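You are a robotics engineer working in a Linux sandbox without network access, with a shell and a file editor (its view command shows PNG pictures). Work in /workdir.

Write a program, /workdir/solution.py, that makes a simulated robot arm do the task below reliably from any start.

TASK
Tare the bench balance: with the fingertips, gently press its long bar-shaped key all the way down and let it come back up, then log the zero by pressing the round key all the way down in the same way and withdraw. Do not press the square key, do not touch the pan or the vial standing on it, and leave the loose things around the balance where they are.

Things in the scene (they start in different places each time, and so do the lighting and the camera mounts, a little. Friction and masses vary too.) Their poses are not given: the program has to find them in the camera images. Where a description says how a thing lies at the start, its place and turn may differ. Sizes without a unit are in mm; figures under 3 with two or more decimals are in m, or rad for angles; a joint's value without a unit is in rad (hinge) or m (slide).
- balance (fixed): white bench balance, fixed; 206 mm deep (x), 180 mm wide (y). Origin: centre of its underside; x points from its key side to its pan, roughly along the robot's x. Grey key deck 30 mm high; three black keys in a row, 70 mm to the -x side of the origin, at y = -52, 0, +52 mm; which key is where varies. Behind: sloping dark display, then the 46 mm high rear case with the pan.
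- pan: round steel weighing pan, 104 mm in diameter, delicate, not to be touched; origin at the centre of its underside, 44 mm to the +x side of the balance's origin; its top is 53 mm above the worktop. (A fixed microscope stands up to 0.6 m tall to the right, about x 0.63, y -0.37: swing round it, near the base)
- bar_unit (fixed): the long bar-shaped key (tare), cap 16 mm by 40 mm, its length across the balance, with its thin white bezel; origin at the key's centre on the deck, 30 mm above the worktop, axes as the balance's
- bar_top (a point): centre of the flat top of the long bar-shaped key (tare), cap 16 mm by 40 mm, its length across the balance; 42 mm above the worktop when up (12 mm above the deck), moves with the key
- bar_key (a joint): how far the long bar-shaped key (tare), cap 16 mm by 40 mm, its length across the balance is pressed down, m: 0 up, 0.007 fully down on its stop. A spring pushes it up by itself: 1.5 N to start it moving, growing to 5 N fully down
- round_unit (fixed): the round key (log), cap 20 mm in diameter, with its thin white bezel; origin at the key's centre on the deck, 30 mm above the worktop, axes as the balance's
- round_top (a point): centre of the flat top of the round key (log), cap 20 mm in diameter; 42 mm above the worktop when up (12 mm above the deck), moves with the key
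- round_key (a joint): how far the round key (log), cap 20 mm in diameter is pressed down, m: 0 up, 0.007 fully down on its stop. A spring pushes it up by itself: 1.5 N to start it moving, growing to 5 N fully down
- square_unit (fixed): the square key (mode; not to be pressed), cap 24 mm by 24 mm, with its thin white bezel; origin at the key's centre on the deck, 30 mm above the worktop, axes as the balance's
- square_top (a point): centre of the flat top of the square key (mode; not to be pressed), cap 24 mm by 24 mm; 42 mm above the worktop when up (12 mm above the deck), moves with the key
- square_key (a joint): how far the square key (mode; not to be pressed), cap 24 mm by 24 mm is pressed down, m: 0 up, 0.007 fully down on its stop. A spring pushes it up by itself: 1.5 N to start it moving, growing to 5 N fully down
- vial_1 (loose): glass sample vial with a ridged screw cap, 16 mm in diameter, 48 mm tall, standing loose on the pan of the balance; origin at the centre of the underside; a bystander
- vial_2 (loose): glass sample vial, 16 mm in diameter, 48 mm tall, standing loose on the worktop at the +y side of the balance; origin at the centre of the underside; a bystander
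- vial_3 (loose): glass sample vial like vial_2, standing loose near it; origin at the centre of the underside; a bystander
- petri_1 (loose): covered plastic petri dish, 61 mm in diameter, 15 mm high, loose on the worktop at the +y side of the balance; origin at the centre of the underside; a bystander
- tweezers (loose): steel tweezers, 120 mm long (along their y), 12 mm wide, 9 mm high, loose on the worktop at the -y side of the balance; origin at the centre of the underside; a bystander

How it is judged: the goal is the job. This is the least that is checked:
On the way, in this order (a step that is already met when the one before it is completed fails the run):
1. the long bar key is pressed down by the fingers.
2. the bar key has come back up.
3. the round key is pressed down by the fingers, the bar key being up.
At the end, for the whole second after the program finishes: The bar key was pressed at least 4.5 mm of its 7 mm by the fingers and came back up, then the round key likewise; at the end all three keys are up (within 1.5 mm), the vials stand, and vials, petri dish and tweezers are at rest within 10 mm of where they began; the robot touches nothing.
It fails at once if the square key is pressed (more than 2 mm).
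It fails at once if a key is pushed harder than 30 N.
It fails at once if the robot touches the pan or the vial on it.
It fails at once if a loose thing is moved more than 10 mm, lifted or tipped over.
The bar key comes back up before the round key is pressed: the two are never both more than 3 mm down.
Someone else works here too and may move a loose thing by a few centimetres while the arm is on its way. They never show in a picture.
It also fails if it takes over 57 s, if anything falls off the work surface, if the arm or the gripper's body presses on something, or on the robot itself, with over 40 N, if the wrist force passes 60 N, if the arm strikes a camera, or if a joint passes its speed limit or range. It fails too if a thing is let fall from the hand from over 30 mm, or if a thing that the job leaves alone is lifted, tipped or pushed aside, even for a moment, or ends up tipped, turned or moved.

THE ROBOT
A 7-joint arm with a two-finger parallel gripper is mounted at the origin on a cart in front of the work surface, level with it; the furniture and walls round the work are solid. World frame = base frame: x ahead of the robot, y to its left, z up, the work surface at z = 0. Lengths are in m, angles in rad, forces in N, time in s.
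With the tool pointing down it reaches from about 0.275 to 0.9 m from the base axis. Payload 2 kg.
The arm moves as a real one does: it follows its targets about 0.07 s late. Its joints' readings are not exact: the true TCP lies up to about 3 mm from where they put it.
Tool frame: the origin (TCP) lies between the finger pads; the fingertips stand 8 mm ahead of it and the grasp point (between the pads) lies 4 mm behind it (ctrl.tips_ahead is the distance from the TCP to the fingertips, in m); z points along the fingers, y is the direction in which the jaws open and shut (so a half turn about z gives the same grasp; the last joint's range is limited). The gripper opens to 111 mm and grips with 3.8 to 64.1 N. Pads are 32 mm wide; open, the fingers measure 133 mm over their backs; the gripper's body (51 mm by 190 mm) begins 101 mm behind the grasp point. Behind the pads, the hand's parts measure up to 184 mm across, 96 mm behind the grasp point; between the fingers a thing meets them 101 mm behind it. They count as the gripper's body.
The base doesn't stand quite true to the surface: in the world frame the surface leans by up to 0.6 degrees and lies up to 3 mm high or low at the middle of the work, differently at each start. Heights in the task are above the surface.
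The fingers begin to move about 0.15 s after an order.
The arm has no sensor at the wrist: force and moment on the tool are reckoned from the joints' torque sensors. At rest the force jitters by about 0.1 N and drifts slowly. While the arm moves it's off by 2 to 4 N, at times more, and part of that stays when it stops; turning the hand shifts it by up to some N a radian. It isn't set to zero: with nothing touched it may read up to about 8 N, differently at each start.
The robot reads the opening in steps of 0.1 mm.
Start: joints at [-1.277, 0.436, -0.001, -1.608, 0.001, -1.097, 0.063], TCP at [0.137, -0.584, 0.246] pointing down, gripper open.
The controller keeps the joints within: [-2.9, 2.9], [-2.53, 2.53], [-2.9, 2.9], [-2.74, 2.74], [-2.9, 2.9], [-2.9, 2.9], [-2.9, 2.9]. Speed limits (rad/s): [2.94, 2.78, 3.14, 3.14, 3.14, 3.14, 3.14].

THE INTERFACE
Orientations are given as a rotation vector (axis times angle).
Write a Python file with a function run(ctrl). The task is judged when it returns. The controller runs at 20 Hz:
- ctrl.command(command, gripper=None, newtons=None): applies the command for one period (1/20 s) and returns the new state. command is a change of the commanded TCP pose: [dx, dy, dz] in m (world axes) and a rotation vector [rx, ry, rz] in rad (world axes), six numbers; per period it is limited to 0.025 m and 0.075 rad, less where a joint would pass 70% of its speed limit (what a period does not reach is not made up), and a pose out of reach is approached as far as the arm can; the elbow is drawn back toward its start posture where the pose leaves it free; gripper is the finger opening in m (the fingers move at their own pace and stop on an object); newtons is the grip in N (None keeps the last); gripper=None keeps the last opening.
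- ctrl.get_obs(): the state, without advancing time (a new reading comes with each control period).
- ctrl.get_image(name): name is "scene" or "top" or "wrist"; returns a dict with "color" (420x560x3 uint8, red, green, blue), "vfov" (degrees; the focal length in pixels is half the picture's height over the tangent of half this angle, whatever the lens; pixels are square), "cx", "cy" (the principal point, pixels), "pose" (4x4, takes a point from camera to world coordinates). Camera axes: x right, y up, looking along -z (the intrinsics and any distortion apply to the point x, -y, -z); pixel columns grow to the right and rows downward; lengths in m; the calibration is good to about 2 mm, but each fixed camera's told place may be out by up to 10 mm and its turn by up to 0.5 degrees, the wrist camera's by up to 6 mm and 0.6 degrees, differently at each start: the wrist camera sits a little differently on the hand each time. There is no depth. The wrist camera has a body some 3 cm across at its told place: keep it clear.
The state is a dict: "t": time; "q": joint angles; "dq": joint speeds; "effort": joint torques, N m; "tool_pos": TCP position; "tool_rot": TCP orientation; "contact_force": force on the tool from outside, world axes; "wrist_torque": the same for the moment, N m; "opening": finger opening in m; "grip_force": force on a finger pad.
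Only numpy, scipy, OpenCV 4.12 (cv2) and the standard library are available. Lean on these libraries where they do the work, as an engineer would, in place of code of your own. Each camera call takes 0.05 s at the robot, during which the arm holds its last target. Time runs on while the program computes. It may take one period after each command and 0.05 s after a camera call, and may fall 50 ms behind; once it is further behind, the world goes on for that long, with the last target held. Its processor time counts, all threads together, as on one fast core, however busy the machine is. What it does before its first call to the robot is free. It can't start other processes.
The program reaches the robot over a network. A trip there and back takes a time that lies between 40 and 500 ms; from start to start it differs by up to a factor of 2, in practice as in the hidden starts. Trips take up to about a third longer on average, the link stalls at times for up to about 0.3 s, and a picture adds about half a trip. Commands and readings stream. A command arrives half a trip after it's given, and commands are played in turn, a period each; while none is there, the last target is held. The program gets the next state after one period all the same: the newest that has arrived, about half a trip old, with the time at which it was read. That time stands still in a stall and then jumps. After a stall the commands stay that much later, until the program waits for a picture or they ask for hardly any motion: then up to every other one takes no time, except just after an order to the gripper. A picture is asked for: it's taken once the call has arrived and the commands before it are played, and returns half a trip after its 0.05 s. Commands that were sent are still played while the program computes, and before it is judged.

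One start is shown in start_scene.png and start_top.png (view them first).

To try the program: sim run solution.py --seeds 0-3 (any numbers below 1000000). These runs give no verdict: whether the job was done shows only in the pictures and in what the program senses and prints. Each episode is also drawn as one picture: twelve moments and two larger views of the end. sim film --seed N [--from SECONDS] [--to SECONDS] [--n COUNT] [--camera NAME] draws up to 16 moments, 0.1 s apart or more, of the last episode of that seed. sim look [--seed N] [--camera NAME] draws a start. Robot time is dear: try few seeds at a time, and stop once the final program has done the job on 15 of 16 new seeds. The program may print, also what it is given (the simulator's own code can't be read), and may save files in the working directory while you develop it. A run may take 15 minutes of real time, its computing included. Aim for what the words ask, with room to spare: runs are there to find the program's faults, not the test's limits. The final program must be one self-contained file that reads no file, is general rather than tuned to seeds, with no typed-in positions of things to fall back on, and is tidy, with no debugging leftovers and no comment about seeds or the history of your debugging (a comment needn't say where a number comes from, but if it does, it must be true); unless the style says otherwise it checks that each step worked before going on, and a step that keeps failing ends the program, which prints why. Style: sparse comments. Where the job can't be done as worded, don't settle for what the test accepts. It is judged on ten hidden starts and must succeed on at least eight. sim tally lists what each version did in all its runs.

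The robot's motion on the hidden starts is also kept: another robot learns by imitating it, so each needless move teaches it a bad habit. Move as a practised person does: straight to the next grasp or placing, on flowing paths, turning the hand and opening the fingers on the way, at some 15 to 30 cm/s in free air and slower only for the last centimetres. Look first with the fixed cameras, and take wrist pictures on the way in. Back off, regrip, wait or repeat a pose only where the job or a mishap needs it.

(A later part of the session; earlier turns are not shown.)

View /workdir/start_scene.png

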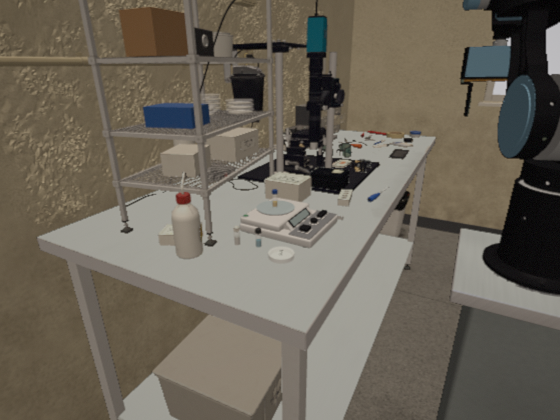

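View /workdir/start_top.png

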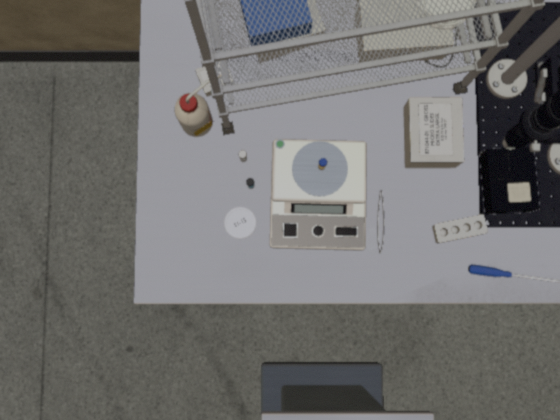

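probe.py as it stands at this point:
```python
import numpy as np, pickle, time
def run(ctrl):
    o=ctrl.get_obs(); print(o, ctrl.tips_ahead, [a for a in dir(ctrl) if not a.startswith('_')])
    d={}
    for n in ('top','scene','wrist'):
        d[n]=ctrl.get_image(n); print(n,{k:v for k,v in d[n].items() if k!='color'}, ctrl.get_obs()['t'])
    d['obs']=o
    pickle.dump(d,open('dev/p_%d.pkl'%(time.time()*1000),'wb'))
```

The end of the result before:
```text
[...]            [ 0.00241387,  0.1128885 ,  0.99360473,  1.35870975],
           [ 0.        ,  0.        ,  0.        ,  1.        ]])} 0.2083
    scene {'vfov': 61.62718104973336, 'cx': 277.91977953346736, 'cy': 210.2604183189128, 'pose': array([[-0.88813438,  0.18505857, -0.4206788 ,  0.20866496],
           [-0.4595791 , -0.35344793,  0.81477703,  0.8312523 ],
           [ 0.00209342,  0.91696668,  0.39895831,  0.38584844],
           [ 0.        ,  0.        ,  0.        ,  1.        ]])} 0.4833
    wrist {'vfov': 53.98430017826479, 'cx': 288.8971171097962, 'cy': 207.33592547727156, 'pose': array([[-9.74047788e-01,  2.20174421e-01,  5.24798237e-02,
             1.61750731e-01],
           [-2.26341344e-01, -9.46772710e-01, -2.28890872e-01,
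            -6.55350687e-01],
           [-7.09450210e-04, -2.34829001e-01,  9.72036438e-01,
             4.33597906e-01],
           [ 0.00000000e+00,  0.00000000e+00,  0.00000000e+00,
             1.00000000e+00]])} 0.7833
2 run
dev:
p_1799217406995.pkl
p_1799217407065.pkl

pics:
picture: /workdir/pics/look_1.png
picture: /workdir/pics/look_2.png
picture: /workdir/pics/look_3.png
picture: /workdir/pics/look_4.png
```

```bash
cd /workdir; cat > dev/m.py <<'E'
import cv2,numpy as np,pickle,glob
ims=[cv2.imread(f'pics/look_{i}.png') for i in range(1,5)]
print(ims[0].shape)
ims+=[pickle.load(open(f,'rb'))['top']['color'][...,::-1] for f in sorted(glob.glob('dev/p_*'))]
cv2.imwrite('dev/m.png',np.vstack([np.hstack(ims[:3]),np.hstack(ims[3:])]))
d=pickle.load(open(sorted(glob.glob('dev/p_*'))[0],'rb'))
cv2.imwrite('dev/w.png',d['wrist']['color'][...,::-1])
from scipy.spatial.transform import Rotation as R
for f in sorted(glob.glob('dev/p_*')):
  d=pickle.load(open(f,'rb'))
  T=np.eye(4);T[:3,:3]=R.from_rotvec(d['obs']['tool_rot']).as_matrix();T[:3,3]=d['obs']['tool_pos']
  print(T.round(4));print((np.linalg.inv(T)@d['wrist']['pose']).round(4))
E
python3 dev/m.py; ls pics
```

View /workdir/dev/m.png

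View /workdir/dev/w.png

```text
(420, 560, 3)
[[ 2.278e-01 -9.737e-01 -3.000e-04  1.366e-01]
 [-9.737e-01 -2.278e-01  1.500e-03 -5.837e-01]
 [-1.500e-03 -1.000e-04 -1.000e+00  2.458e-01]
 [ 0.000e+00  0.000e+00  0.000e+00  1.000e+00]]
[[-1.500e-03  9.722e-01  2.340e-01  7.520e-02]
 [ 1.000e+00  1.300e-03  9.000e-04 -8.200e-03]
 [ 6.000e-04  2.340e-01 -9.722e-01 -1.875e-01]
 [ 0.000e+00  0.000e+00  0.000e+00  1.000e+00]]
[[ 2.278e-01 -9.737e-01 -1.000e-04  1.366e-01]
 [-9.737e-01 -2.278e-01  8.000e-04 -5.838e-01]
 [-8.000e-04 -1.000e-04 -1.000e+00  2.462e-01]
 [ 0.000e+00  0.000e+00  0.000e+00  1.000e+00]]
[[-1.500e-03  9.722e-01  2.340e-01  7.520e-02]
 [ 1.000e+00  1.300e-03  9.000e-04 -8.200e-03]
 [ 6.000e-04  2.340e-01 -9.722e-01 -1.875e-01]
 [ 0.000e+00  0.000e+00  0.000e+00  1.000e+00]]
look_1.png
look_2.png
look_3.png
look_4.png
```

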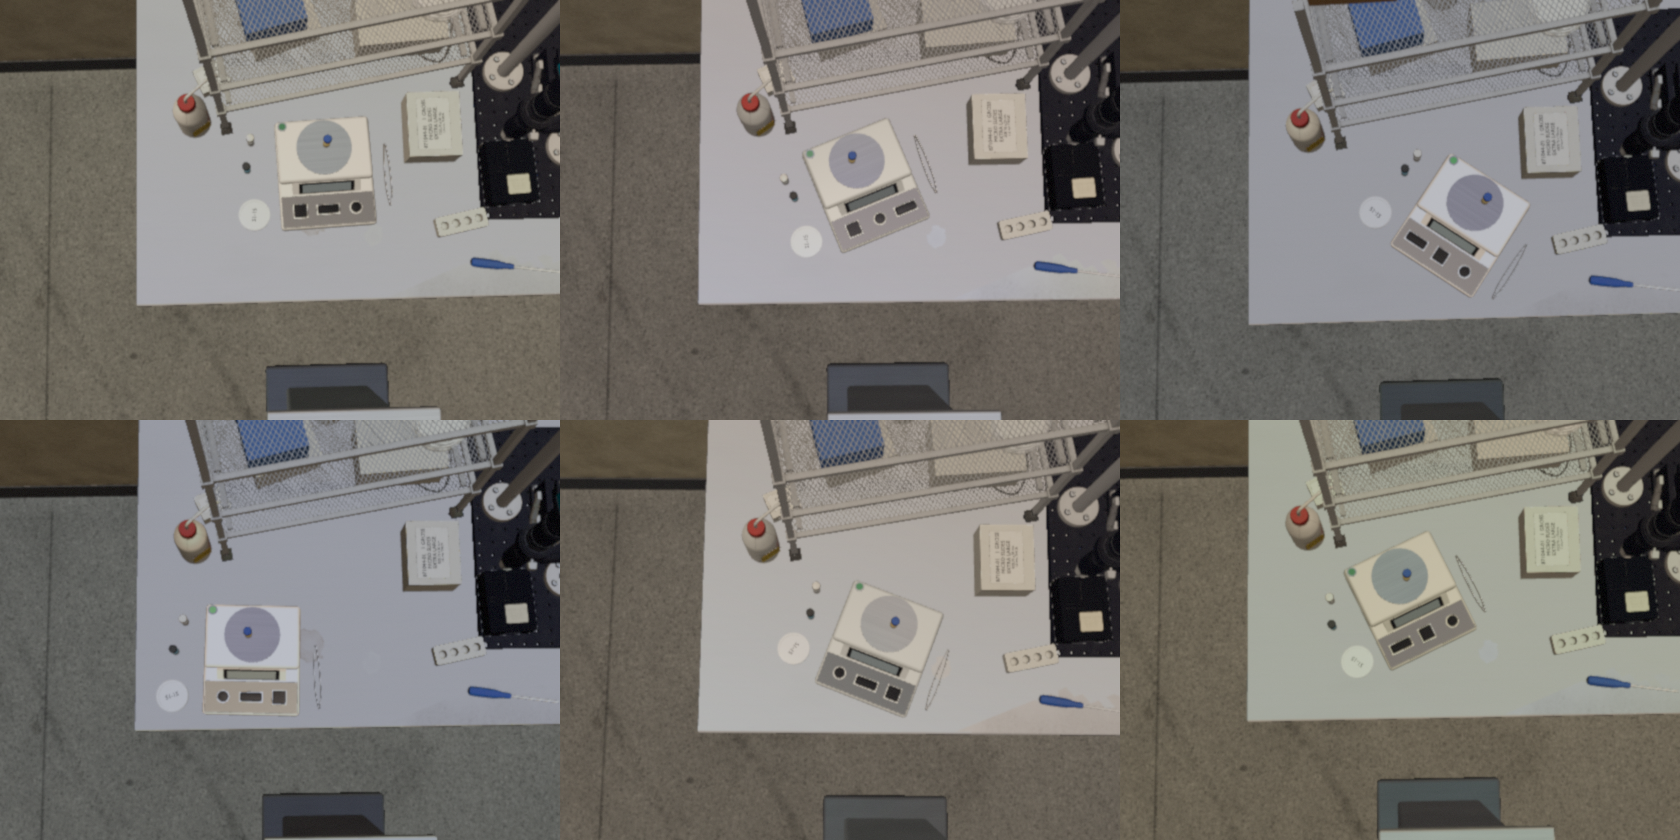

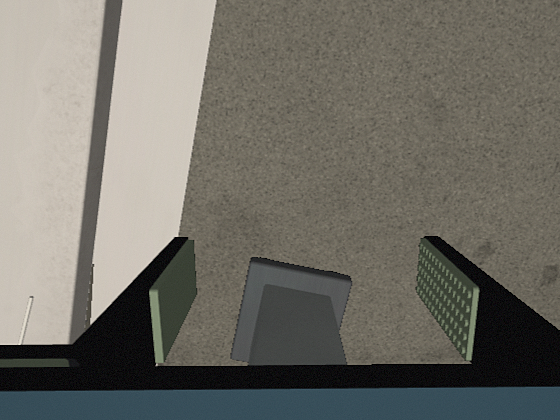

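```bash
cd /workdir; cat > dev/r.py <<'E'
import cv2,numpy as np,pickle,glob
out=[]
for f in sorted(glob.glob('dev/p_*')):
  im=pickle.load(open(f,'rb'))['top']
  fo=210/np.tan(np.radians(im['vfov'])/2)
  X,Y=np.meshgrid(0.85-np.arange(1000)*.0005,0.4-np.arange(1400)*.0005,indexing='ij')
  P=np.stack([X,Y,0*X+.04],-1)
  c=(P-im['pose'][:3,3])@im['pose'][:3,:3]
  u=im['cx']+fo*c[...,0]/-c[...,2]; v=im['cy']+fo*c[...,1]/c[...,2]
  out.append(cv2.remap(im['color'][...,::-1].copy(),u.astype('f4'),v.astype('f4'),cv2.INTER_CUBIC)[:,200:1000])
cv2.imwrite('dev/m.png',np.hstack(out))
E
python3 dev/r.py
```

View /workdir/dev/m.png

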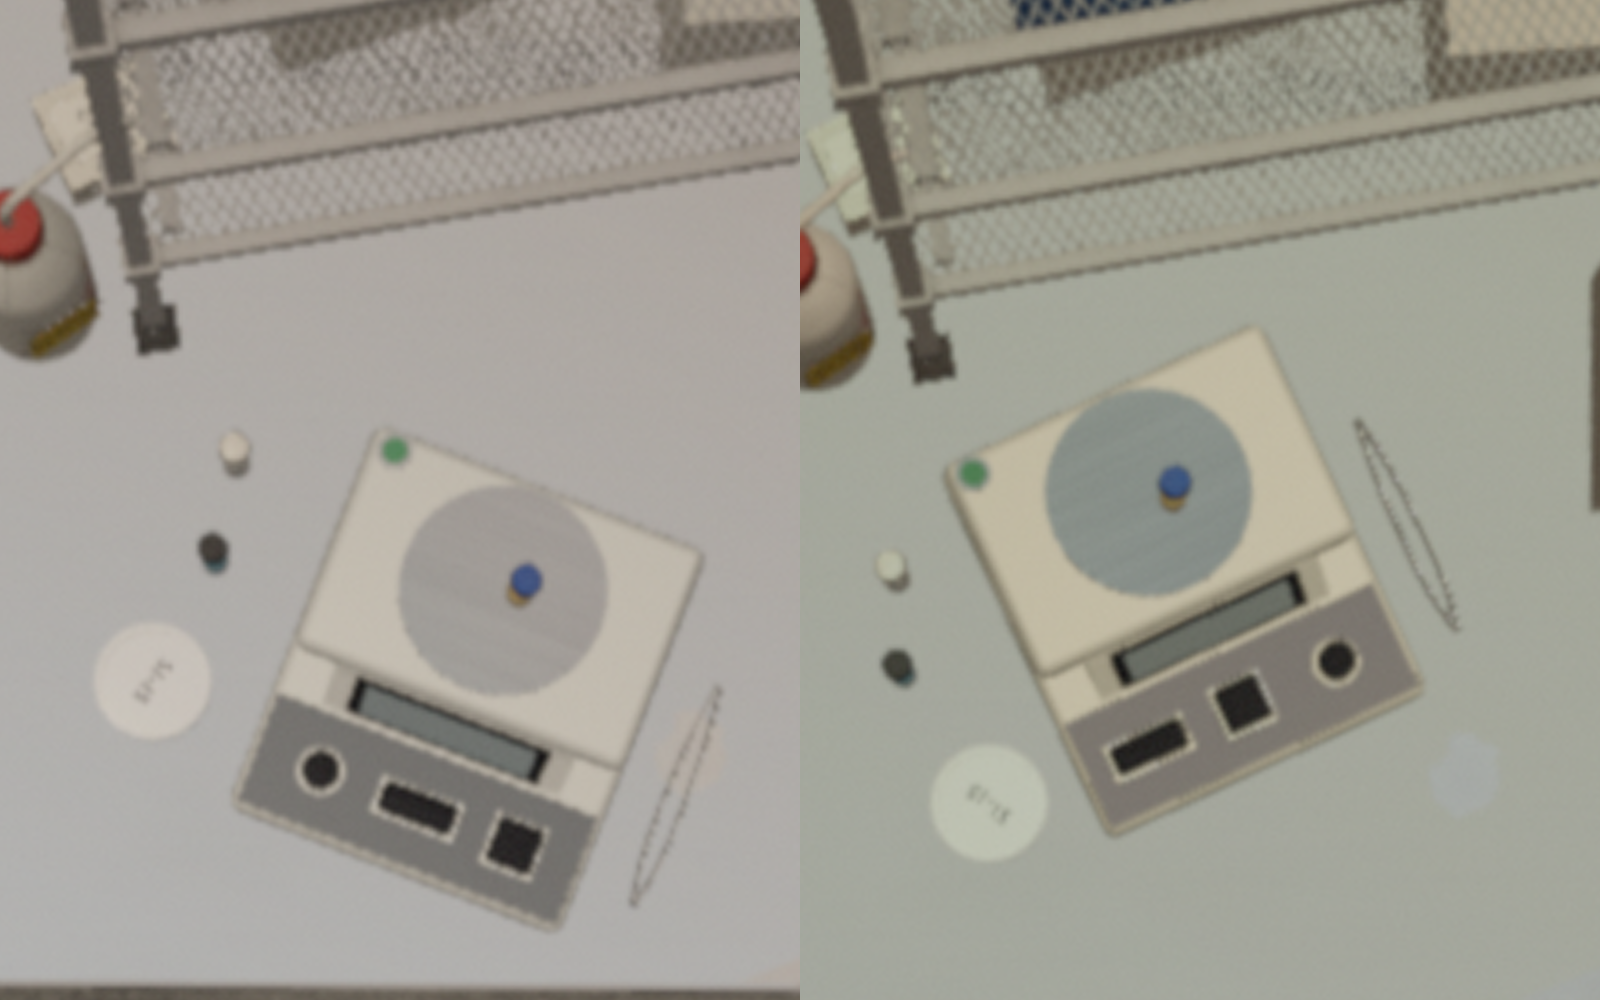

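```bash
cd /workdir; cat > dev/base.py <<'E'
import itertools
import cv2
import numpy as np
from scipy.spatial.transform import Rotation
cv2.setNumThreads(1)
DT=0.05
KEY_TOP=0.042
PITCH=0.052
CAPS={"bar":(0.016,0.040),"round":(0.020,0.020),"square":(0.024,0.024)}
def focal(im): return im["color"].shape[0]/2/np.tan(np.radians(im["vfov"])/2)
def project(im,P):
    c=(P-im["pose"][:3,3])@im["pose"][:3,:3]
    f=focal(im)
    return np.stack([im["cx"]-f*c[...,0]/c[...,2], im["cy"]+f*c[...,1]/c[...,2]],-1)
def axes(yaw): return Rotation.from_euler("z",yaw).as_matrix()
def key_template(name,step):
    n=(2*int(0.018/step)+1,2*int(0.025/step)+1); fine=8
    x,y=np.meshgrid(*[(np.arange(k*fine)-(k*fine-1)/2)*step/fine for k in n],indexing="ij")
    a,b=np.array(CAPS[name])/2
    out=np.hypot(x,y)-a if name=="round" else np.maximum(abs(x)-a,abs(y)-b)
    t=np.where(out<0,0.15,np.where(out<0.003,1.0,0.6)).astype("f4")
    return cv2.GaussianBlur(cv2.resize(t,n[::-1],interpolation=cv2.INTER_AREA),(0,0),0.0012/step)
def search(im,centre,half,yaws,step):
    grey=cv2.cvtColor(im["color"],cv2.COLOR_RGB2GRAY).astype("f4")
    T={k:key_template(k,step) for k in CAPS}
    n=int(half/step); gap=round(PITCH/step); best=(-1,)
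    th,tw=T["bar"].shape
    for yaw in yaws:
        R=axes(yaw)
        at=lambda i,j: centre+R@np.array([(i-n)*step,(j-n)*step,0])
        sq=np.float32([[0,0],[0,2*n],[2*n,2*n],[2*n,0]])
        H=cv2.getPerspectiveTransform(sq,project(im,np.array([at(i,j) for j,i in sq])).astype("f4"))
        flat=cv2.warpPerspective(grey,H,(2*n+1,2*n+1),flags=cv2.INTER_LINEAR|cv2.WARP_INVERSE_MAP)
        S={k:cv2.matchTemplate(flat,t,cv2.TM_CCOEFF_NORMED) for k,t in T.items()}
        for o in itertools.permutations(CAPS):
            s=(S[o[0]][:,:-2*gap]+S[o[1]][:,gap:-gap]+S[o[2]][:,2*gap:])/3
            _,v,_,(j,i)=cv2.minMaxLoc(s)
            if v>best[0]: best=(v,at(i+th//2,j+gap+tw//2),yaw,o)
    return best
def find(im):
    b=search(im,np.array([0.53,0.1,KEY_TOP]),0.32,np.radians(np.arange(-60,61,5)),0.002)
    return search(im,b[1],0.09,b[2]+np.radians(np.arange(-4,4.1,1)),0.001)
E
cat > dev/t.py <<'E'
import sys;sys.path.insert(0,'dev')
from base import *
import pickle,glob,time
for f in sorted(glob.glob('dev/p_*')):
  im=pickle.load(open(f,'rb'))['top'];t=time.process_time();print(find(im),time.process_time()-t)
for i in range(1,5):
  im['color']=cv2.imread(f'pics/look_{i}.png')[...,::-1].copy();print(find(im))
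E
python3 dev/t.py
cat dev/base.py > probe.py; cat >> probe.py <<'E'
import pickle,time
def run(ctrl):
    D={'log':[],'w':[]}
    o=ctrl.get_obs(); P=[o['tool_pos'].copy(),Rotation.from_rotvec(o['tool_rot'])]
    def step(p,r,tag,g=None):
        o=ctrl.command(np.r_[p-P[0],(r*P[1].inv()).as_rotvec()],gripper=g,newtons=5 if g is not None else None)
        P[0]=p.copy();P[1]=r
        D['log'].append((tag,p.copy(),o)); return o
    def move(p,r,T,tag,bow=np.zeros(3),g=None):
        p0,r0=P; n=int(T/DT); dr=(r*r0.inv()).as_rotvec()
        for i in range(1,n+1):
            s=i/n; s=s*s*(3-2*s)
            o=step(p0+(p-p0)*s+bow*4*s*(1-s),Rotation.from_rotvec(dr*s)*r0,tag,g if i==1 else None)
        return o
    def hold(T,tag):
        for i in range(int(T/DT)): o=step(P[0],P[1],tag)
        return o
    def pic():
        im=ctrl.get_image('wrist'); o=ctrl.get_obs(); D['w'].append((im,o,P[0].copy(),P[1].as_rotvec()))
    D['top']=ctrl.get_image('top'); v,c,yaw,order=find(D['top']); print(v,c,yaw,order)
    R=axes(yaw); key=c+R[:,1]*PITCH*(order.index('bar')-1)
    r=Rotation.from_matrix(R@np.diag([1,-1,-1]))
    move(key+[0,0,0.10],r,4.5,'swing',np.array([-0.03,0.015,0.04]),0.0)
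    pic(); hold(.8,'h'); pic()
    move(key+[0,0,0.06],r,.6,'m'); pic()
    move(key+[0,0,0.03],r,.6,'m'); hold(.8,'h'); pic()
    print(P[0],ctrl.get_obs()['tool_pos'])
    pickle.dump(D,open('dev/a_%d.pkl'%(time.time()*1000),'wb'))
E
sim run probe.py --seeds 0-1
```

```text
(0.9424411654472351, array([0.44591227, 0.09123102, 0.042     ]), np.float64(-0.3665191429188092), ('square', 'bar', 'round')) 0.2753089799999999
(0.9332366585731506, array([0.49809601, 0.07850266, 0.042     ]), np.float64(0.4363323129985824), ('round', 'square', 'bar')) 0.14123328999999996
(0.8914382457733154, array([0.50516919, 0.03960604, 0.042     ]), np.float64(0.05235987755982988), ('round', 'bar', 'square'))
(0.9245986938476562, array([0.48789958, 0.05486115, 0.042     ]), np.float64(0.3665191429188092), ('bar', 'round', 'square'))
(0.9351142048835754, array([0.42080459, 0.05560295, 0.042     ]), np.float64(-0.593411945678072), ('round', 'square', 'bar'))
(0.8958578705787659, array([0.38500061, 0.1820349 , 0.042     ]), np.float64(-0.03490658503988659), ('square', 'bar', 'round'))
seed 0: ran (9.67 s, 0.11 s of it while the program computed)
  peaks (forces smoothed over 0.04 s; joint_speed as a share of its limit): {'wrist_N': 0.86, 'joint_speed': 0.17}
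  printed:
    0.9424411654472351 [0.44591227 0.09123102 0.042     ] -0.3665191429188092 ('square', 'bar', 'round')
    [0.44591227 0.09123102 0.072     ] [0.44602422 0.09074066 0.07272299]
seed 1: ran (10.1 s, 0.08 s of it while the program computed)
  peaks (forces smoothed over 0.04 s; joint_speed as a share of its limit): {'wrist_N': 0.85, 'joint_speed': 0.18}
  printed:
    0.9332366585731506 [0.49809601 0.07850266 0.042     ] 0.4363323129985824 ('round', 'square', 'bar')
    [0.47611986 0.12563066 0.072     ] [0.47621093 0.12522094 0.07229997]
seed 0 drawn, picture: /workdir/pics/film_4_0.png
seed 1 drawn, picture: /workdir/pics/film_4_1.png
2 run
```

```bash
cd /workdir; cat > dev/m.py <<'E'
import cv2,numpy as np,pickle,glob
from scipy.spatial.transform import Rotation as R
np.set_printoptions(precision=4,suppress=True,linewidth=150)
rows=[]
for f in sorted(glob.glob('dev/a_*')):
  d=pickle.load(open(f,'rb'))
  rows.append(np.hstack([w[0]['color'][...,::-1] for w in d['w']][1:]))
  for im,o,p,r in d['w']:
    T=np.eye(4);T[:3,:3]=R.from_rotvec(o['tool_rot']).as_matrix();T[:3,3]=o['tool_pos']
    print(o['t'],p,o['tool_pos'],(np.linalg.inv(T)@im['pose'])[:3,3],o['opening'],o['contact_force'],o['q'])
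  for tag,p,o in d['log'][::4]: print(tag,o['t'],p,o['tool_pos'],o['contact_force'])
cv2.imwrite('dev/m.png',np.vstack(rows))
E
python3 dev/m.py
```

View /workdir/dev/m.png

View /workdir/pics/film_4_0.png

```text
4.975 [0.4459 0.0912 0.142 ] [0.446  0.0905 0.1427] [ 0.0752 -0.0077 -0.1877] 0.000488 [-5.7965  0.7026 -5.7734] [ 0.0927  0.2961  0.2351 -2.1367 -0.1063 -0.7184  0.7644]
5.9917 [0.4459 0.0912 0.142 ] [0.4462 0.0908 0.1427] [ 0.0753 -0.0081 -0.1875] 0.000488 [-5.5227  0.6243 -5.5152] [ 0.165   0.3089  0.1474 -2.117  -0.0698 -0.7184  0.7245]
6.75 [0.4459 0.0912 0.102 ] [0.4448 0.0906 0.1008] [ 0.0752 -0.0082 -0.1887] 0.000488 [-5.1953  1.9867 -4.7231] [ 0.2105  0.3898  0.0939 -2.1412 -0.0632 -0.6165  0.7154]
8.3167 [0.4459 0.0912 0.072 ] [0.446  0.0907 0.0727] [ 0.0753 -0.0082 -0.1876] 0.000488 [-3.9097  1.3904 -5.6971] [ 0.2731  0.4562  0.0155 -2.1417 -0.0155 -0.5425  0.6669]
swing 0.2667 [ 0.1367 -0.5835  0.2458] [ 0.1366 -0.5837  0.2458] [ 2.1666  2.903  -4.9275]
swing 0.5083 [ 0.1383 -0.5772  0.2463] [ 0.1366 -0.5836  0.2457] [ 2.0911  2.6197 -4.8786]
swing 0.7083 [ 0.142  -0.5632  0.2472] [ 0.1381 -0.5769  0.2459] [ 1.5943  2.3369 -5.282 ]
swing 0.9083 [ 0.1477 -0.5424  0.2484] [ 0.1426 -0.5623  0.248 ] [ 1.8315  2.5349 -5.1995]
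swing 1.1 [ 0.1554 -0.5155  0.2496] [ 0.148  -0.542   0.2493] [ 1.6219  2.481  -5.4394]
swing 1.3167 [ 0.165  -0.4835  0.2505] [ 0.1564 -0.5124  0.2506] [ 0.5584  2.8389 -5.0242]
swing 1.525 [ 0.1766 -0.4473  0.2507] [ 0.1662 -0.4785  0.2515] [ 0.6381  2.864  -4.8059]
swing 1.7167 [ 0.1901 -0.4076  0.2499] [ 0.1772 -0.4432  0.2516] [ 0.3345  3.2621 -5.9396]
swing 1.9083 [ 0.2055 -0.3653  0.248 ] [ 0.1904 -0.4049  0.2509] [ 0.2896  2.74   -5.9752]
swing 2.1083 [ 0.2226 -0.3214  0.2448] [ 0.2059 -0.3626  0.2489] [-0.96    3.2778 -6.5061]
swing 2.3167 [ 0.2412 -0.2764  0.2401] [ 0.2238 -0.3167  0.2455] [-1.4672  3.1877 -5.1268]
swing 2.5083 [ 0.2613 -0.2313  0.2339] [ 0.2416 -0.2739  0.241 ] [-1.5962  1.9975 -6.161 ]
swing 2.7167 [ 0.2824 -0.1866  0.2263] [ 0.2626 -0.2271  0.2345] [-2.4944  3.0632 -6.3174]
swing 2.9167 [ 0.3042 -0.1433  0.2174] [ 0.2839 -0.1827  0.2268] [-2.0161  2.8515 -5.4394]
swing 3.1167 [ 0.3262 -0.1017  0.2075] [ 0.306  -0.1395  0.2185] [-2.3981  2.3774 -5.9346]
swing 3.325 [ 0.3481 -0.0628  0.1969] [ 0.3291 -0.0962  0.2082] [-3.7563  2.0411 -5.3522]
swing 3.5167 [ 0.3692 -0.0269  0.1861] [ 0.3489 -0.0591  0.1974] [-4.8455  2.7963 -5.3514]
swing 3.7167 [0.389  0.0053 0.1753] [ 0.3699 -0.0238  0.1865] [-4.2786  1.7125 -6.1979]
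swing 3.9167 [0.4068 0.0332 0.1653] [0.3895 0.0079 0.1757] [-4.7311  1.946  -5.5074]
swing 4.1167 [0.422  0.0563 0.1564] [0.4072 0.0361 0.1657] [-4.345   1.4003 -5.2879]
swing 4.3167 [0.434  0.074  0.1493] [0.4223 0.0586 0.157 ] [-4.793  1.496 -6.302]
swing 4.5083 [0.4421 0.0857 0.1443] [0.4343 0.0747 0.1497] [-5.0085  0.5463 -5.1959]
swing 4.725 [0.4458 0.091  0.1421] [0.4429 0.0865 0.1444] [-5.679   1.1816 -5.1512]
h 5.125 [0.4459 0.0912 0.142 ] [0.4459 0.0904 0.1427] [-5.9037  0.5426 -5.6677]
h 5.325 [0.4459 0.0912 0.142 ] [0.4463 0.09   0.1432] [-5.7073  0.6682 -5.5703]
h 5.5167 [0.4459 0.0912 0.142 ] [0.446  0.0908 0.1428] [-5.7002  0.4602 -5.4835]
h 5.725 [0.4459 0.0912 0.142 ] [0.4461 0.0908 0.1427] [-5.574   0.4301 -5.3806]
m 6.1333 [0.4459 0.0912 0.1347] [0.4461 0.0909 0.1426] [-5.6268  0.3883 -5.662 ]
m 6.3417 [0.4459 0.0912 0.114 ] [0.4479 0.0907 0.1344] [-4.5837  1.5445 -4.6196]
m 6.55 [0.4459 0.0912 0.102 ] [0.4452 0.0907 0.1098] [-5.5096  1.0128 -5.2466]
m 6.9417 [0.4459 0.0912 0.093 ] [0.4456 0.0909 0.1024] [-5.7278  2.2843 -5.1598]
m 7.1417 [0.4459 0.0912 0.0775] [0.4478 0.0908 0.0944] [-5.6039  2.3153 -4.1366]
h 7.35 [0.4459 0.0912 0.072 ] [0.4454 0.0907 0.0759] [-4.7181  0.9152 -5.6926]
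h 7.55 [0.4459 0.0912 0.072 ] [0.4445 0.0904 0.0712] [-4.3887  0.8498 -5.5946]
h 7.75 [0.4459 0.0912 0.072 ] [0.4459 0.0907 0.0727] [-4.0702  1.2669 -6.1701]
h 7.9417 [0.4459 0.0912 0.072 ] [0.4466 0.0909 0.0735] [-3.9267  1.358  -6.0854]
5.1083 [0.4761 0.1256 0.142 ] [0.4762 0.125  0.1423] [ 0.0749 -0.0077 -0.1877] 0.000488 [ 0.4863  4.3828 -0.4037] [ 0.1111  0.345   0.2813 -2.0602 -0.1392 -0.7532  0.0414]
6.225 [0.4761 0.1256 0.142 ] [0.4762 0.1253 0.1422] [ 0.0752 -0.008  -0.1876] 0.000488 [-0.0564  4.7477 -0.143 ] [ 0.1857  0.3572  0.1883 -2.0387 -0.0964 -0.753  -0.0039]
7.05 [0.4761 0.1256 0.102 ] [0.475  0.125  0.1005] [ 0.0754 -0.0082 -0.1891] 0.000488 [ 2.1402  5.1767 -0.7232] [ 0.2341  0.4327  0.1294 -2.0603 -0.0887 -0.6571 -0.0144]
8.725 [0.4761 0.1256 0.072 ] [0.4762 0.1252 0.0723] [ 0.0752 -0.0081 -0.1877] 0.000488 [ 1.1121  4.7346 -0.1865] [ 0.3003  0.4953  0.0447 -2.0582 -0.0388 -0.5879 -0.0645]
swing 0.3167 [ 0.1367 -0.5835  0.2462] [ 0.1366 -0.5838  0.2462] [ 0.0946 -3.699  -1.2827]
swing 0.5083 [ 0.1386 -0.5769  0.2466] [ 0.1366 -0.5838  0.2462] [ 0.1575 -3.6002 -1.238 ]
swing 0.7417 [ 0.1429 -0.5623  0.2476] [ 0.1372 -0.5793  0.2465] [-0.4693 -4.3595 -1.6762]
swing 0.9417 [ 0.1494 -0.5405  0.2488] [ 0.1417 -0.5658  0.2476] [-0.3863 -2.3032 -1.2538]
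swing 1.1417 [ 0.1582 -0.5123  0.25  ] [ 0.1482 -0.5451  0.249 ] [ 0.7661 -3.4181 -1.096 ]
swing 1.3417 [ 0.1692 -0.4788  0.2508] [ 0.1566 -0.518   0.2502] [ 1.0255 -3.7414 -0.1889]
swing 1.5417 [ 0.1823 -0.4408  0.251 ] [ 0.1671 -0.4854  0.2512] [ 1.9183 -2.7549 -0.8546]
swing 1.7417 [ 0.1975 -0.3992  0.2502] [ 0.1797 -0.4481  0.2516] [ 1.0212 -2.8072 -1.1133]
swing 1.925 [ 0.2147 -0.3549  0.2483] [ 0.1931 -0.4107  0.2512] [ 2.0233 -2.2438 -0.4577]
swing 2.1333 [ 0.2337 -0.3087  0.245 ] [ 0.2097 -0.3673  0.2498] [ 1.0951 -1.9745 -1.6409]
swing 2.3417 [ 0.2543 -0.2615  0.2403] [ 0.2287 -0.3197  0.2467] [ 1.9998 -0.2717 -1.6392]
swing 2.5333 [ 0.2764 -0.2141  0.2341] [ 0.248  -0.2748  0.2427] [ 1.3515 -0.1336 -1.7283]
swing 2.7417 [ 0.2995 -0.1672  0.2264] [ 0.2707 -0.2255  0.2367] [ 1.8346  0.2886 -1.9175]
swing 2.9417 [ 0.3233 -0.1215  0.2176] [ 0.2937 -0.1784  0.2295] [ 1.1841  1.3242 -1.2418]
swing 3.1333 [ 0.3472 -0.0778  0.2076] [ 0.3167 -0.1341  0.2219] [ 2.2576  2.1076 -1.0164]
swing 3.3417 [ 0.3709 -0.0368  0.197 ] [ 0.3417 -0.0877  0.2119] [ 1.3758  2.3835 -1.289 ]
swing 3.525 [0.3937 0.001  0.1861] [ 0.3624 -0.0493  0.2017] [ 3.1625  3.7311 -1.8095]
swing 3.7083 [0.415  0.0349 0.1754] [ 0.3837 -0.0135  0.1918] [ 1.9572  3.6533 -2.4119]
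swing 3.9333 [0.4342 0.0643 0.1653] [0.4083 0.0261 0.1795] [ 2.0065  4.0388 -0.5987]
swing 4.1333 [0.4505 0.0887 0.1564] [0.4281 0.0572 0.1691] [ 1.5319  3.6386 -1.8042]
swing 4.3333 [0.4633 0.1074 0.1493] [0.4455 0.0835 0.1598] [-0.0286  4.6402 -1.2822]
swing 4.5333 [0.472  0.1198 0.1443] [0.46   0.103  0.1514] [ 0.5242  4.0126 -2.1838]
swing 4.7417 [0.476  0.1254 0.1421] [0.4704 0.1173 0.1454] [ 0.6253  4.9324 -1.4585]
h 5.25 [0.4761 0.1256 0.142 ] [0.4762 0.1247 0.1423] [ 0.5891  4.4    -0.347 ]
h 5.4333 [0.4761 0.1256 0.142 ] [0.4763 0.1248 0.1427] [ 0.6686  4.1554 -0.1235]
h 5.6583 [0.4761 0.1256 0.142 ] [0.4763 0.1251 0.1426] [ 0.2016  4.3923 -0.1234]
h 5.85 [0.4761 0.1256 0.142 ] [0.4761 0.1254 0.1423] [ 0.3191  4.2126 -0.0787]
m 6.3667 [0.4761 0.1256 0.1347] [0.4762 0.1252 0.1422] [-0.2189  4.3049 -0.2311]
m 6.5583 [0.4761 0.1256 0.114 ] [0.4778 0.1256 0.1394] [0.8209 5.0984 0.6121]
m 6.7667 [0.4761 0.1256 0.102 ] [0.4762 0.1252 0.117 ] [ 0.819   4.5681 -0.6487]
m 7.2667 [0.4761 0.1256 0.093 ] [0.4758 0.1251 0.1024] [ 1.2545  4.6816 -0.7075]
m 7.4667 [0.4761 0.1256 0.0775] [0.4776 0.1251 0.0978] [ 0.3101  4.7186 -0.138 ]
h 7.6583 [0.4761 0.1256 0.072 ] [0.4765 0.1253 0.0817] [ 1.0607  4.4649 -0.9341]
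h 7.8583 [0.4761 0.1256 0.072 ] [0.475  0.125  0.0706] [ 1.5553  4.7247 -0.6091]
h 8.05 [0.4761 0.1256 0.072 ] [0.4755 0.125  0.0717] [ 1.494   4.5957 -0.1264]
h 8.2667 [0.4761 0.1256 0.072 ] [0.4766 0.1253 0.0729] [ 1.1691  4.7721 -0.3975]
```

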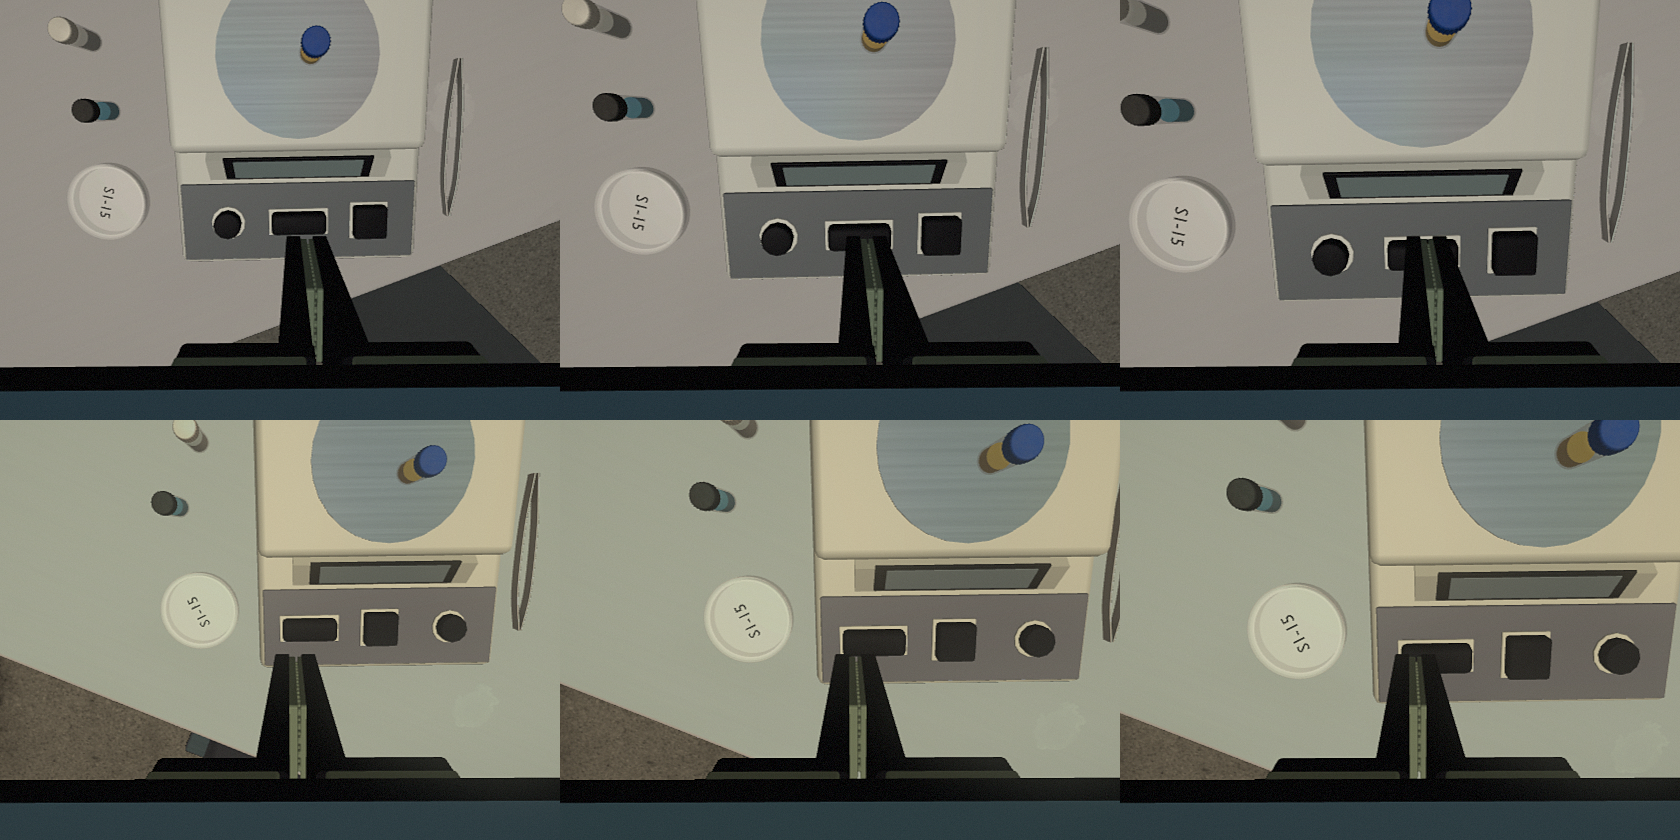

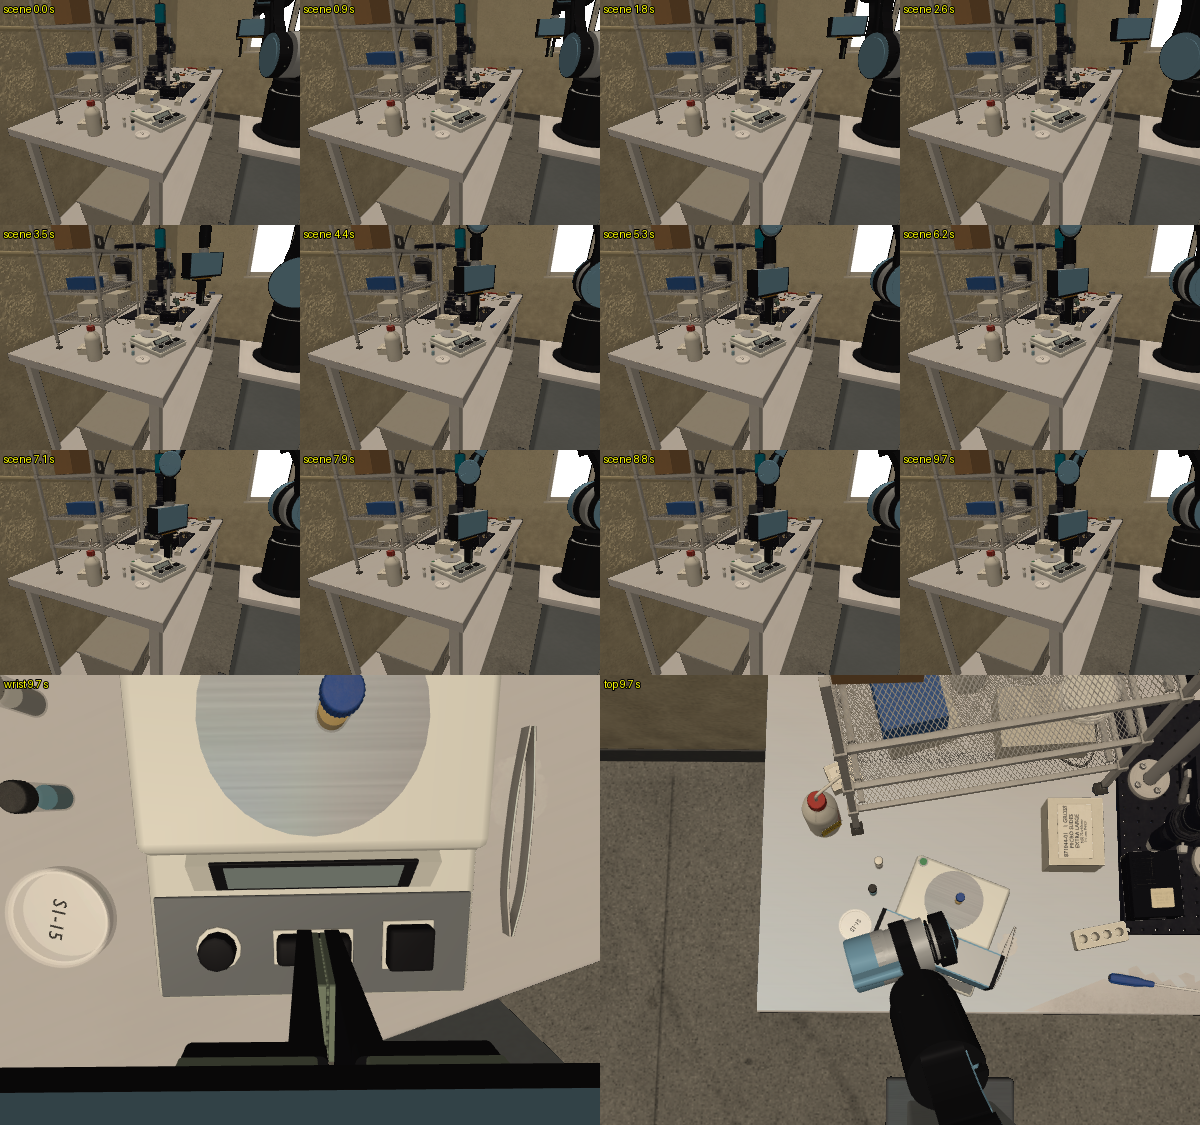

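```bash
cd /workdir; cat > dev/z.py <<'E'
import cv2,numpy as np,pickle,glob
rows=[]
for f,g in zip(sorted(glob.glob('dev/a_*')),sorted(glob.glob('dev/p_*'))):
  d=pickle.load(open(f,'rb')); p=pickle.load(open(g,'rb'))
  a=d['w'][1][0]['color'][190:380,200:400,::-1]; b=p['wrist']['color'][190:380,120:510,::-1]
  rows.append(np.hstack([a,b]))
  print(d['w'][1][0]['color'][245:260:4,270:335:3].max(-1))
m=np.vstack(rows); m=(255*(m/255.)**.6).astype('u1')
cv2.imwrite('dev/m.png',cv2.resize(m,None,fx=3,fy=3,interpolation=cv2.INTER_NEAREST))
E
python3 dev/z.py
```

View /workdir/dev/m.png

```text
[[ 91  90  89  89  87  63   6   8  15  13   9  48  48  63  47   7  20   6
    5   8  80  87]
 [ 88  90  92  89  90  62   7  14   7  11   0  47  46  69  47  21  17   6
    5   8   0  93]
 [ 86  89  91  88  87  42   7  11   6   7   0  52  46  66  43  39  16  15
    9   7   8  80]
 [ 87  94  93  91 123  34   9   4   3   2   4  47  50  83  46  49   8   0
    0   4  13   0]]
[[109  71  28  26  29  29  29  57  56  72  58  27  27  25  33  29 134 160
  158 155 154 155]
 [167  24  27  24  28  33  25  58  55  92  57  27  27  25  26  35  14 167
  162 161 161 160]
 [175  22  28  26  26  30  29  57  52  81  57  30  30  26  28  33  28 157
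  165 161 161 160]
 [149  25  24  23  25  23  25  55  58  87  55  39  23  27  28  31  32  58
  165 161 164 161]]
```

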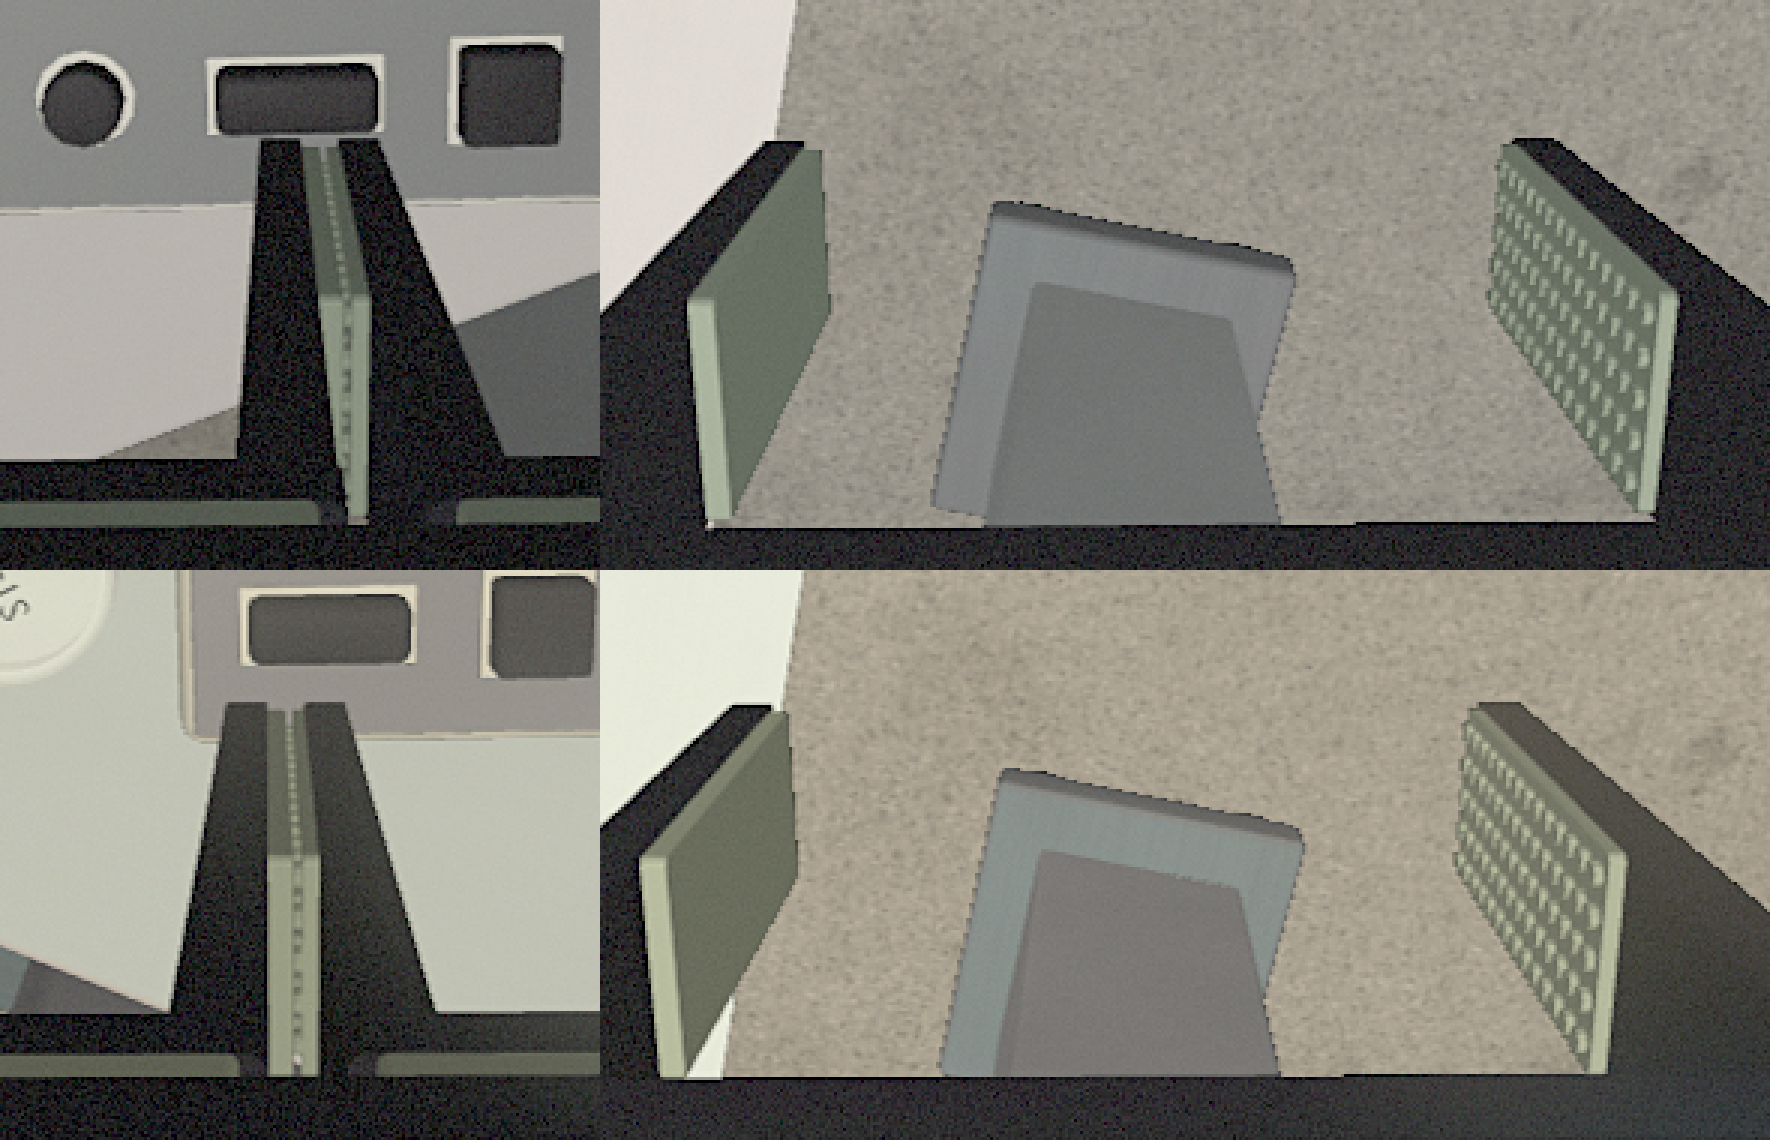

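```bash
cd /workdir; cat >> dev/base.py <<'E'
def find_tip(im,guess):
    grey=cv2.GaussianBlur(im["color"].max(-1).astype("f4"),(0,0),0.8)
    x,y=np.meshgrid(np.arange(-30,31),np.arange(-8,25))
    t=np.where((y>=0)&(abs(x)<=20+0.2*y)&(abs(x)>=7),0,1).astype("f4")
    u,v=np.round(guess).astype(int); r=26
    win=grey[v-r-8:v+r+25,u-r-30:u+r+31]
    dark=np.percentile(win[-25:],10)
    s=cv2.matchTemplate(np.clip(win,dark,dark+30).astype("f4"),t,cv2.TM_CCOEFF_NORMED)
    _,sc,_,(j,i)=cv2.minMaxLoc(s)
    return sc,np.array([u-r+j,v-r+i-0.5])
def calibrate(im,o):
    R=Rotation.from_rotvec(o['tool_rot']).as_matrix()
    tip=o['tool_pos']+R@[0.016,0,0.008]
    g=project(im,tip); sc,px=find_tip(im,g)
    C=im['pose']; depth=-((tip-C[:3,3])@C[:3,2])
    d=(px-g)*depth/focal(im)
    C=C.copy(); C[:3,3]-=C[:3,:3]@[d[0],-d[1],0]
    return sc,px,g,dict(im,pose=C)
E
cat > dev/t.py <<'E'
import sys;sys.path.insert(0,'dev')
from base import *
import pickle,glob,time
for f in sorted(glob.glob('dev/a_*')):
  d=pickle.load(open(f,'rb')); b=find(d['top'])
  for im,o,_,_ in d['w'][:2]:
    sc,px,g,im2=calibrate(im,o); print(sc,px,g,search(im2,b[1],0.11,b[2]+np.radians(np.arange(-3,3.1,1)),0.001))
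E
python3 dev/t.py
python3 - <<'E'
s=open('/workdir/probe.py').read()
s=open('/workdir/dev/base.py').read()+s[s.index('import pickle,time'):s.index("    move(key+[0,0,0.10]")]
s=s.replace('s=s*s*(3-2*s)','s=s**3*(10-15*s+6*s*s)')+'''
    move(key+[0,0,0.09]-R[:,0]*0.035,r,4.5,'swing',np.array([-0.03,0.015,0.04]),0.0)
    pic(); im,o=D['w'][-1][:2]
    sc,px,g,im2=calibrate(im,o); b=search(im2,c,0.11,yaw+np.radians(np.arange(-3,3.1,1)),0.001); print(sc,px,g,b)
    assert b[3]==order and sc>.6
    c=b[1];R=axes(b[2])
    for name,v in (('bar',0.002),('round',0.004)):
        key=c+R[:,1]*PITCH*(order.index(name)-1)
        move(key+[0,0,0.018],r,1.2,'m'); o=hold(1,'h'); f0=o['contact_force'][2]
        while P[0][2]>0.030:
            o=step(P[0]-[0,0,v*DT],r,name)
            if o['contact_force'][2]-f0>10: break
        hold(1,'bottom'); pic()
        while P[0][2]<0.060: step(P[0]+[0,0,0.006*DT],r,'up')
        hold(.5,'h')
        move(key+[0,0,0.03],r,.5,'m')
    pickle.dump(D,open('dev/b_%d.pkl'%(time.time()*1000),'wb'))
'''
open('/workdir/probe.py','w').write(s)
E
sim run probe.py --seeds 2-3; python3 -c "import matplotlib"
```

```text
0.8390883803367615 [308.  236.5] [304.89161421 231.14430842] (0.75404292345047, array([0.44505894, 0.09473413, 0.042     ]), np.float64(-0.3490658503988659), ('square', 'bar', 'round'))
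0.8337754011154175 [308.  236.5] [305.81911784 231.21908549] (0.7485254406929016, array([0.44471692, 0.09379444, 0.042     ]), np.float64(-0.3490658503988659), ('square', 'bar', 'round'))
0.9436876773834229 [295.  234.5] [305.0044008 230.6017146] (0.7666218280792236, array([0.50877128, 0.07258332, 0.042     ]), np.float64(0.4537856055185257), ('round', 'square', 'bar'))
0.9447311758995056 [295.  234.5] [305.62024321 231.23407796] (0.7648129463195801, array([0.50818266, 0.07106898, 0.042     ]), np.float64(0.4363323129985824), ('round', 'square', 'bar'))
seed 2: ran (37.18 s, 0.1 s of it while the program computed)
  peaks (forces smoothed over 0.04 s; joint_speed as a share of its limit): {'wrist_N': 23.78, 'joint_speed': 0.19}
  printed:
    0.9297104477882385 [0.5280349  0.03700061 0.042     ] 0.03490658503988659 ('round', 'bar', 'square')
    0.9209750294685364 [307.  237.5] [305.80756447 231.23653447] (0.7873783707618713, array([0.52293708, 0.03873619, 0.042     ]), np.float64(0.05235987755982989), ('round', 'bar', 'square'))
seed 3: ran (38.85 s, 0.1 s of it while the program computed)
  peaks (forces smoothed over 0.04 s; joint_speed as a share of its limit): {'wrist_N': 23.73, 'joint_speed': 0.18}
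  printed:
    0.9392611384391785 [0.50485648 0.04930908 0.042     ] 0.3839724354387525 ('bar', 'round', 'square')
    0.9180617332458496 [305.  230.5] [305.59847778 231.18586051] (0.7798473834991455, array([0.50667352, 0.06082856, 0.042     ]), np.float64(0.3839724354387525), ('bar', 'round', 'square'))
seed 2 drawn, picture: /workdir/pics/film_6_2.png
seed 3 drawn, picture: /workdir/pics/film_6_3.png
2 run
Traceback (most recent call last):
  File "<string>", line 1, in <module>
    import matplotlib
ModuleNotFoundError: No module named 'matplotlib'
```

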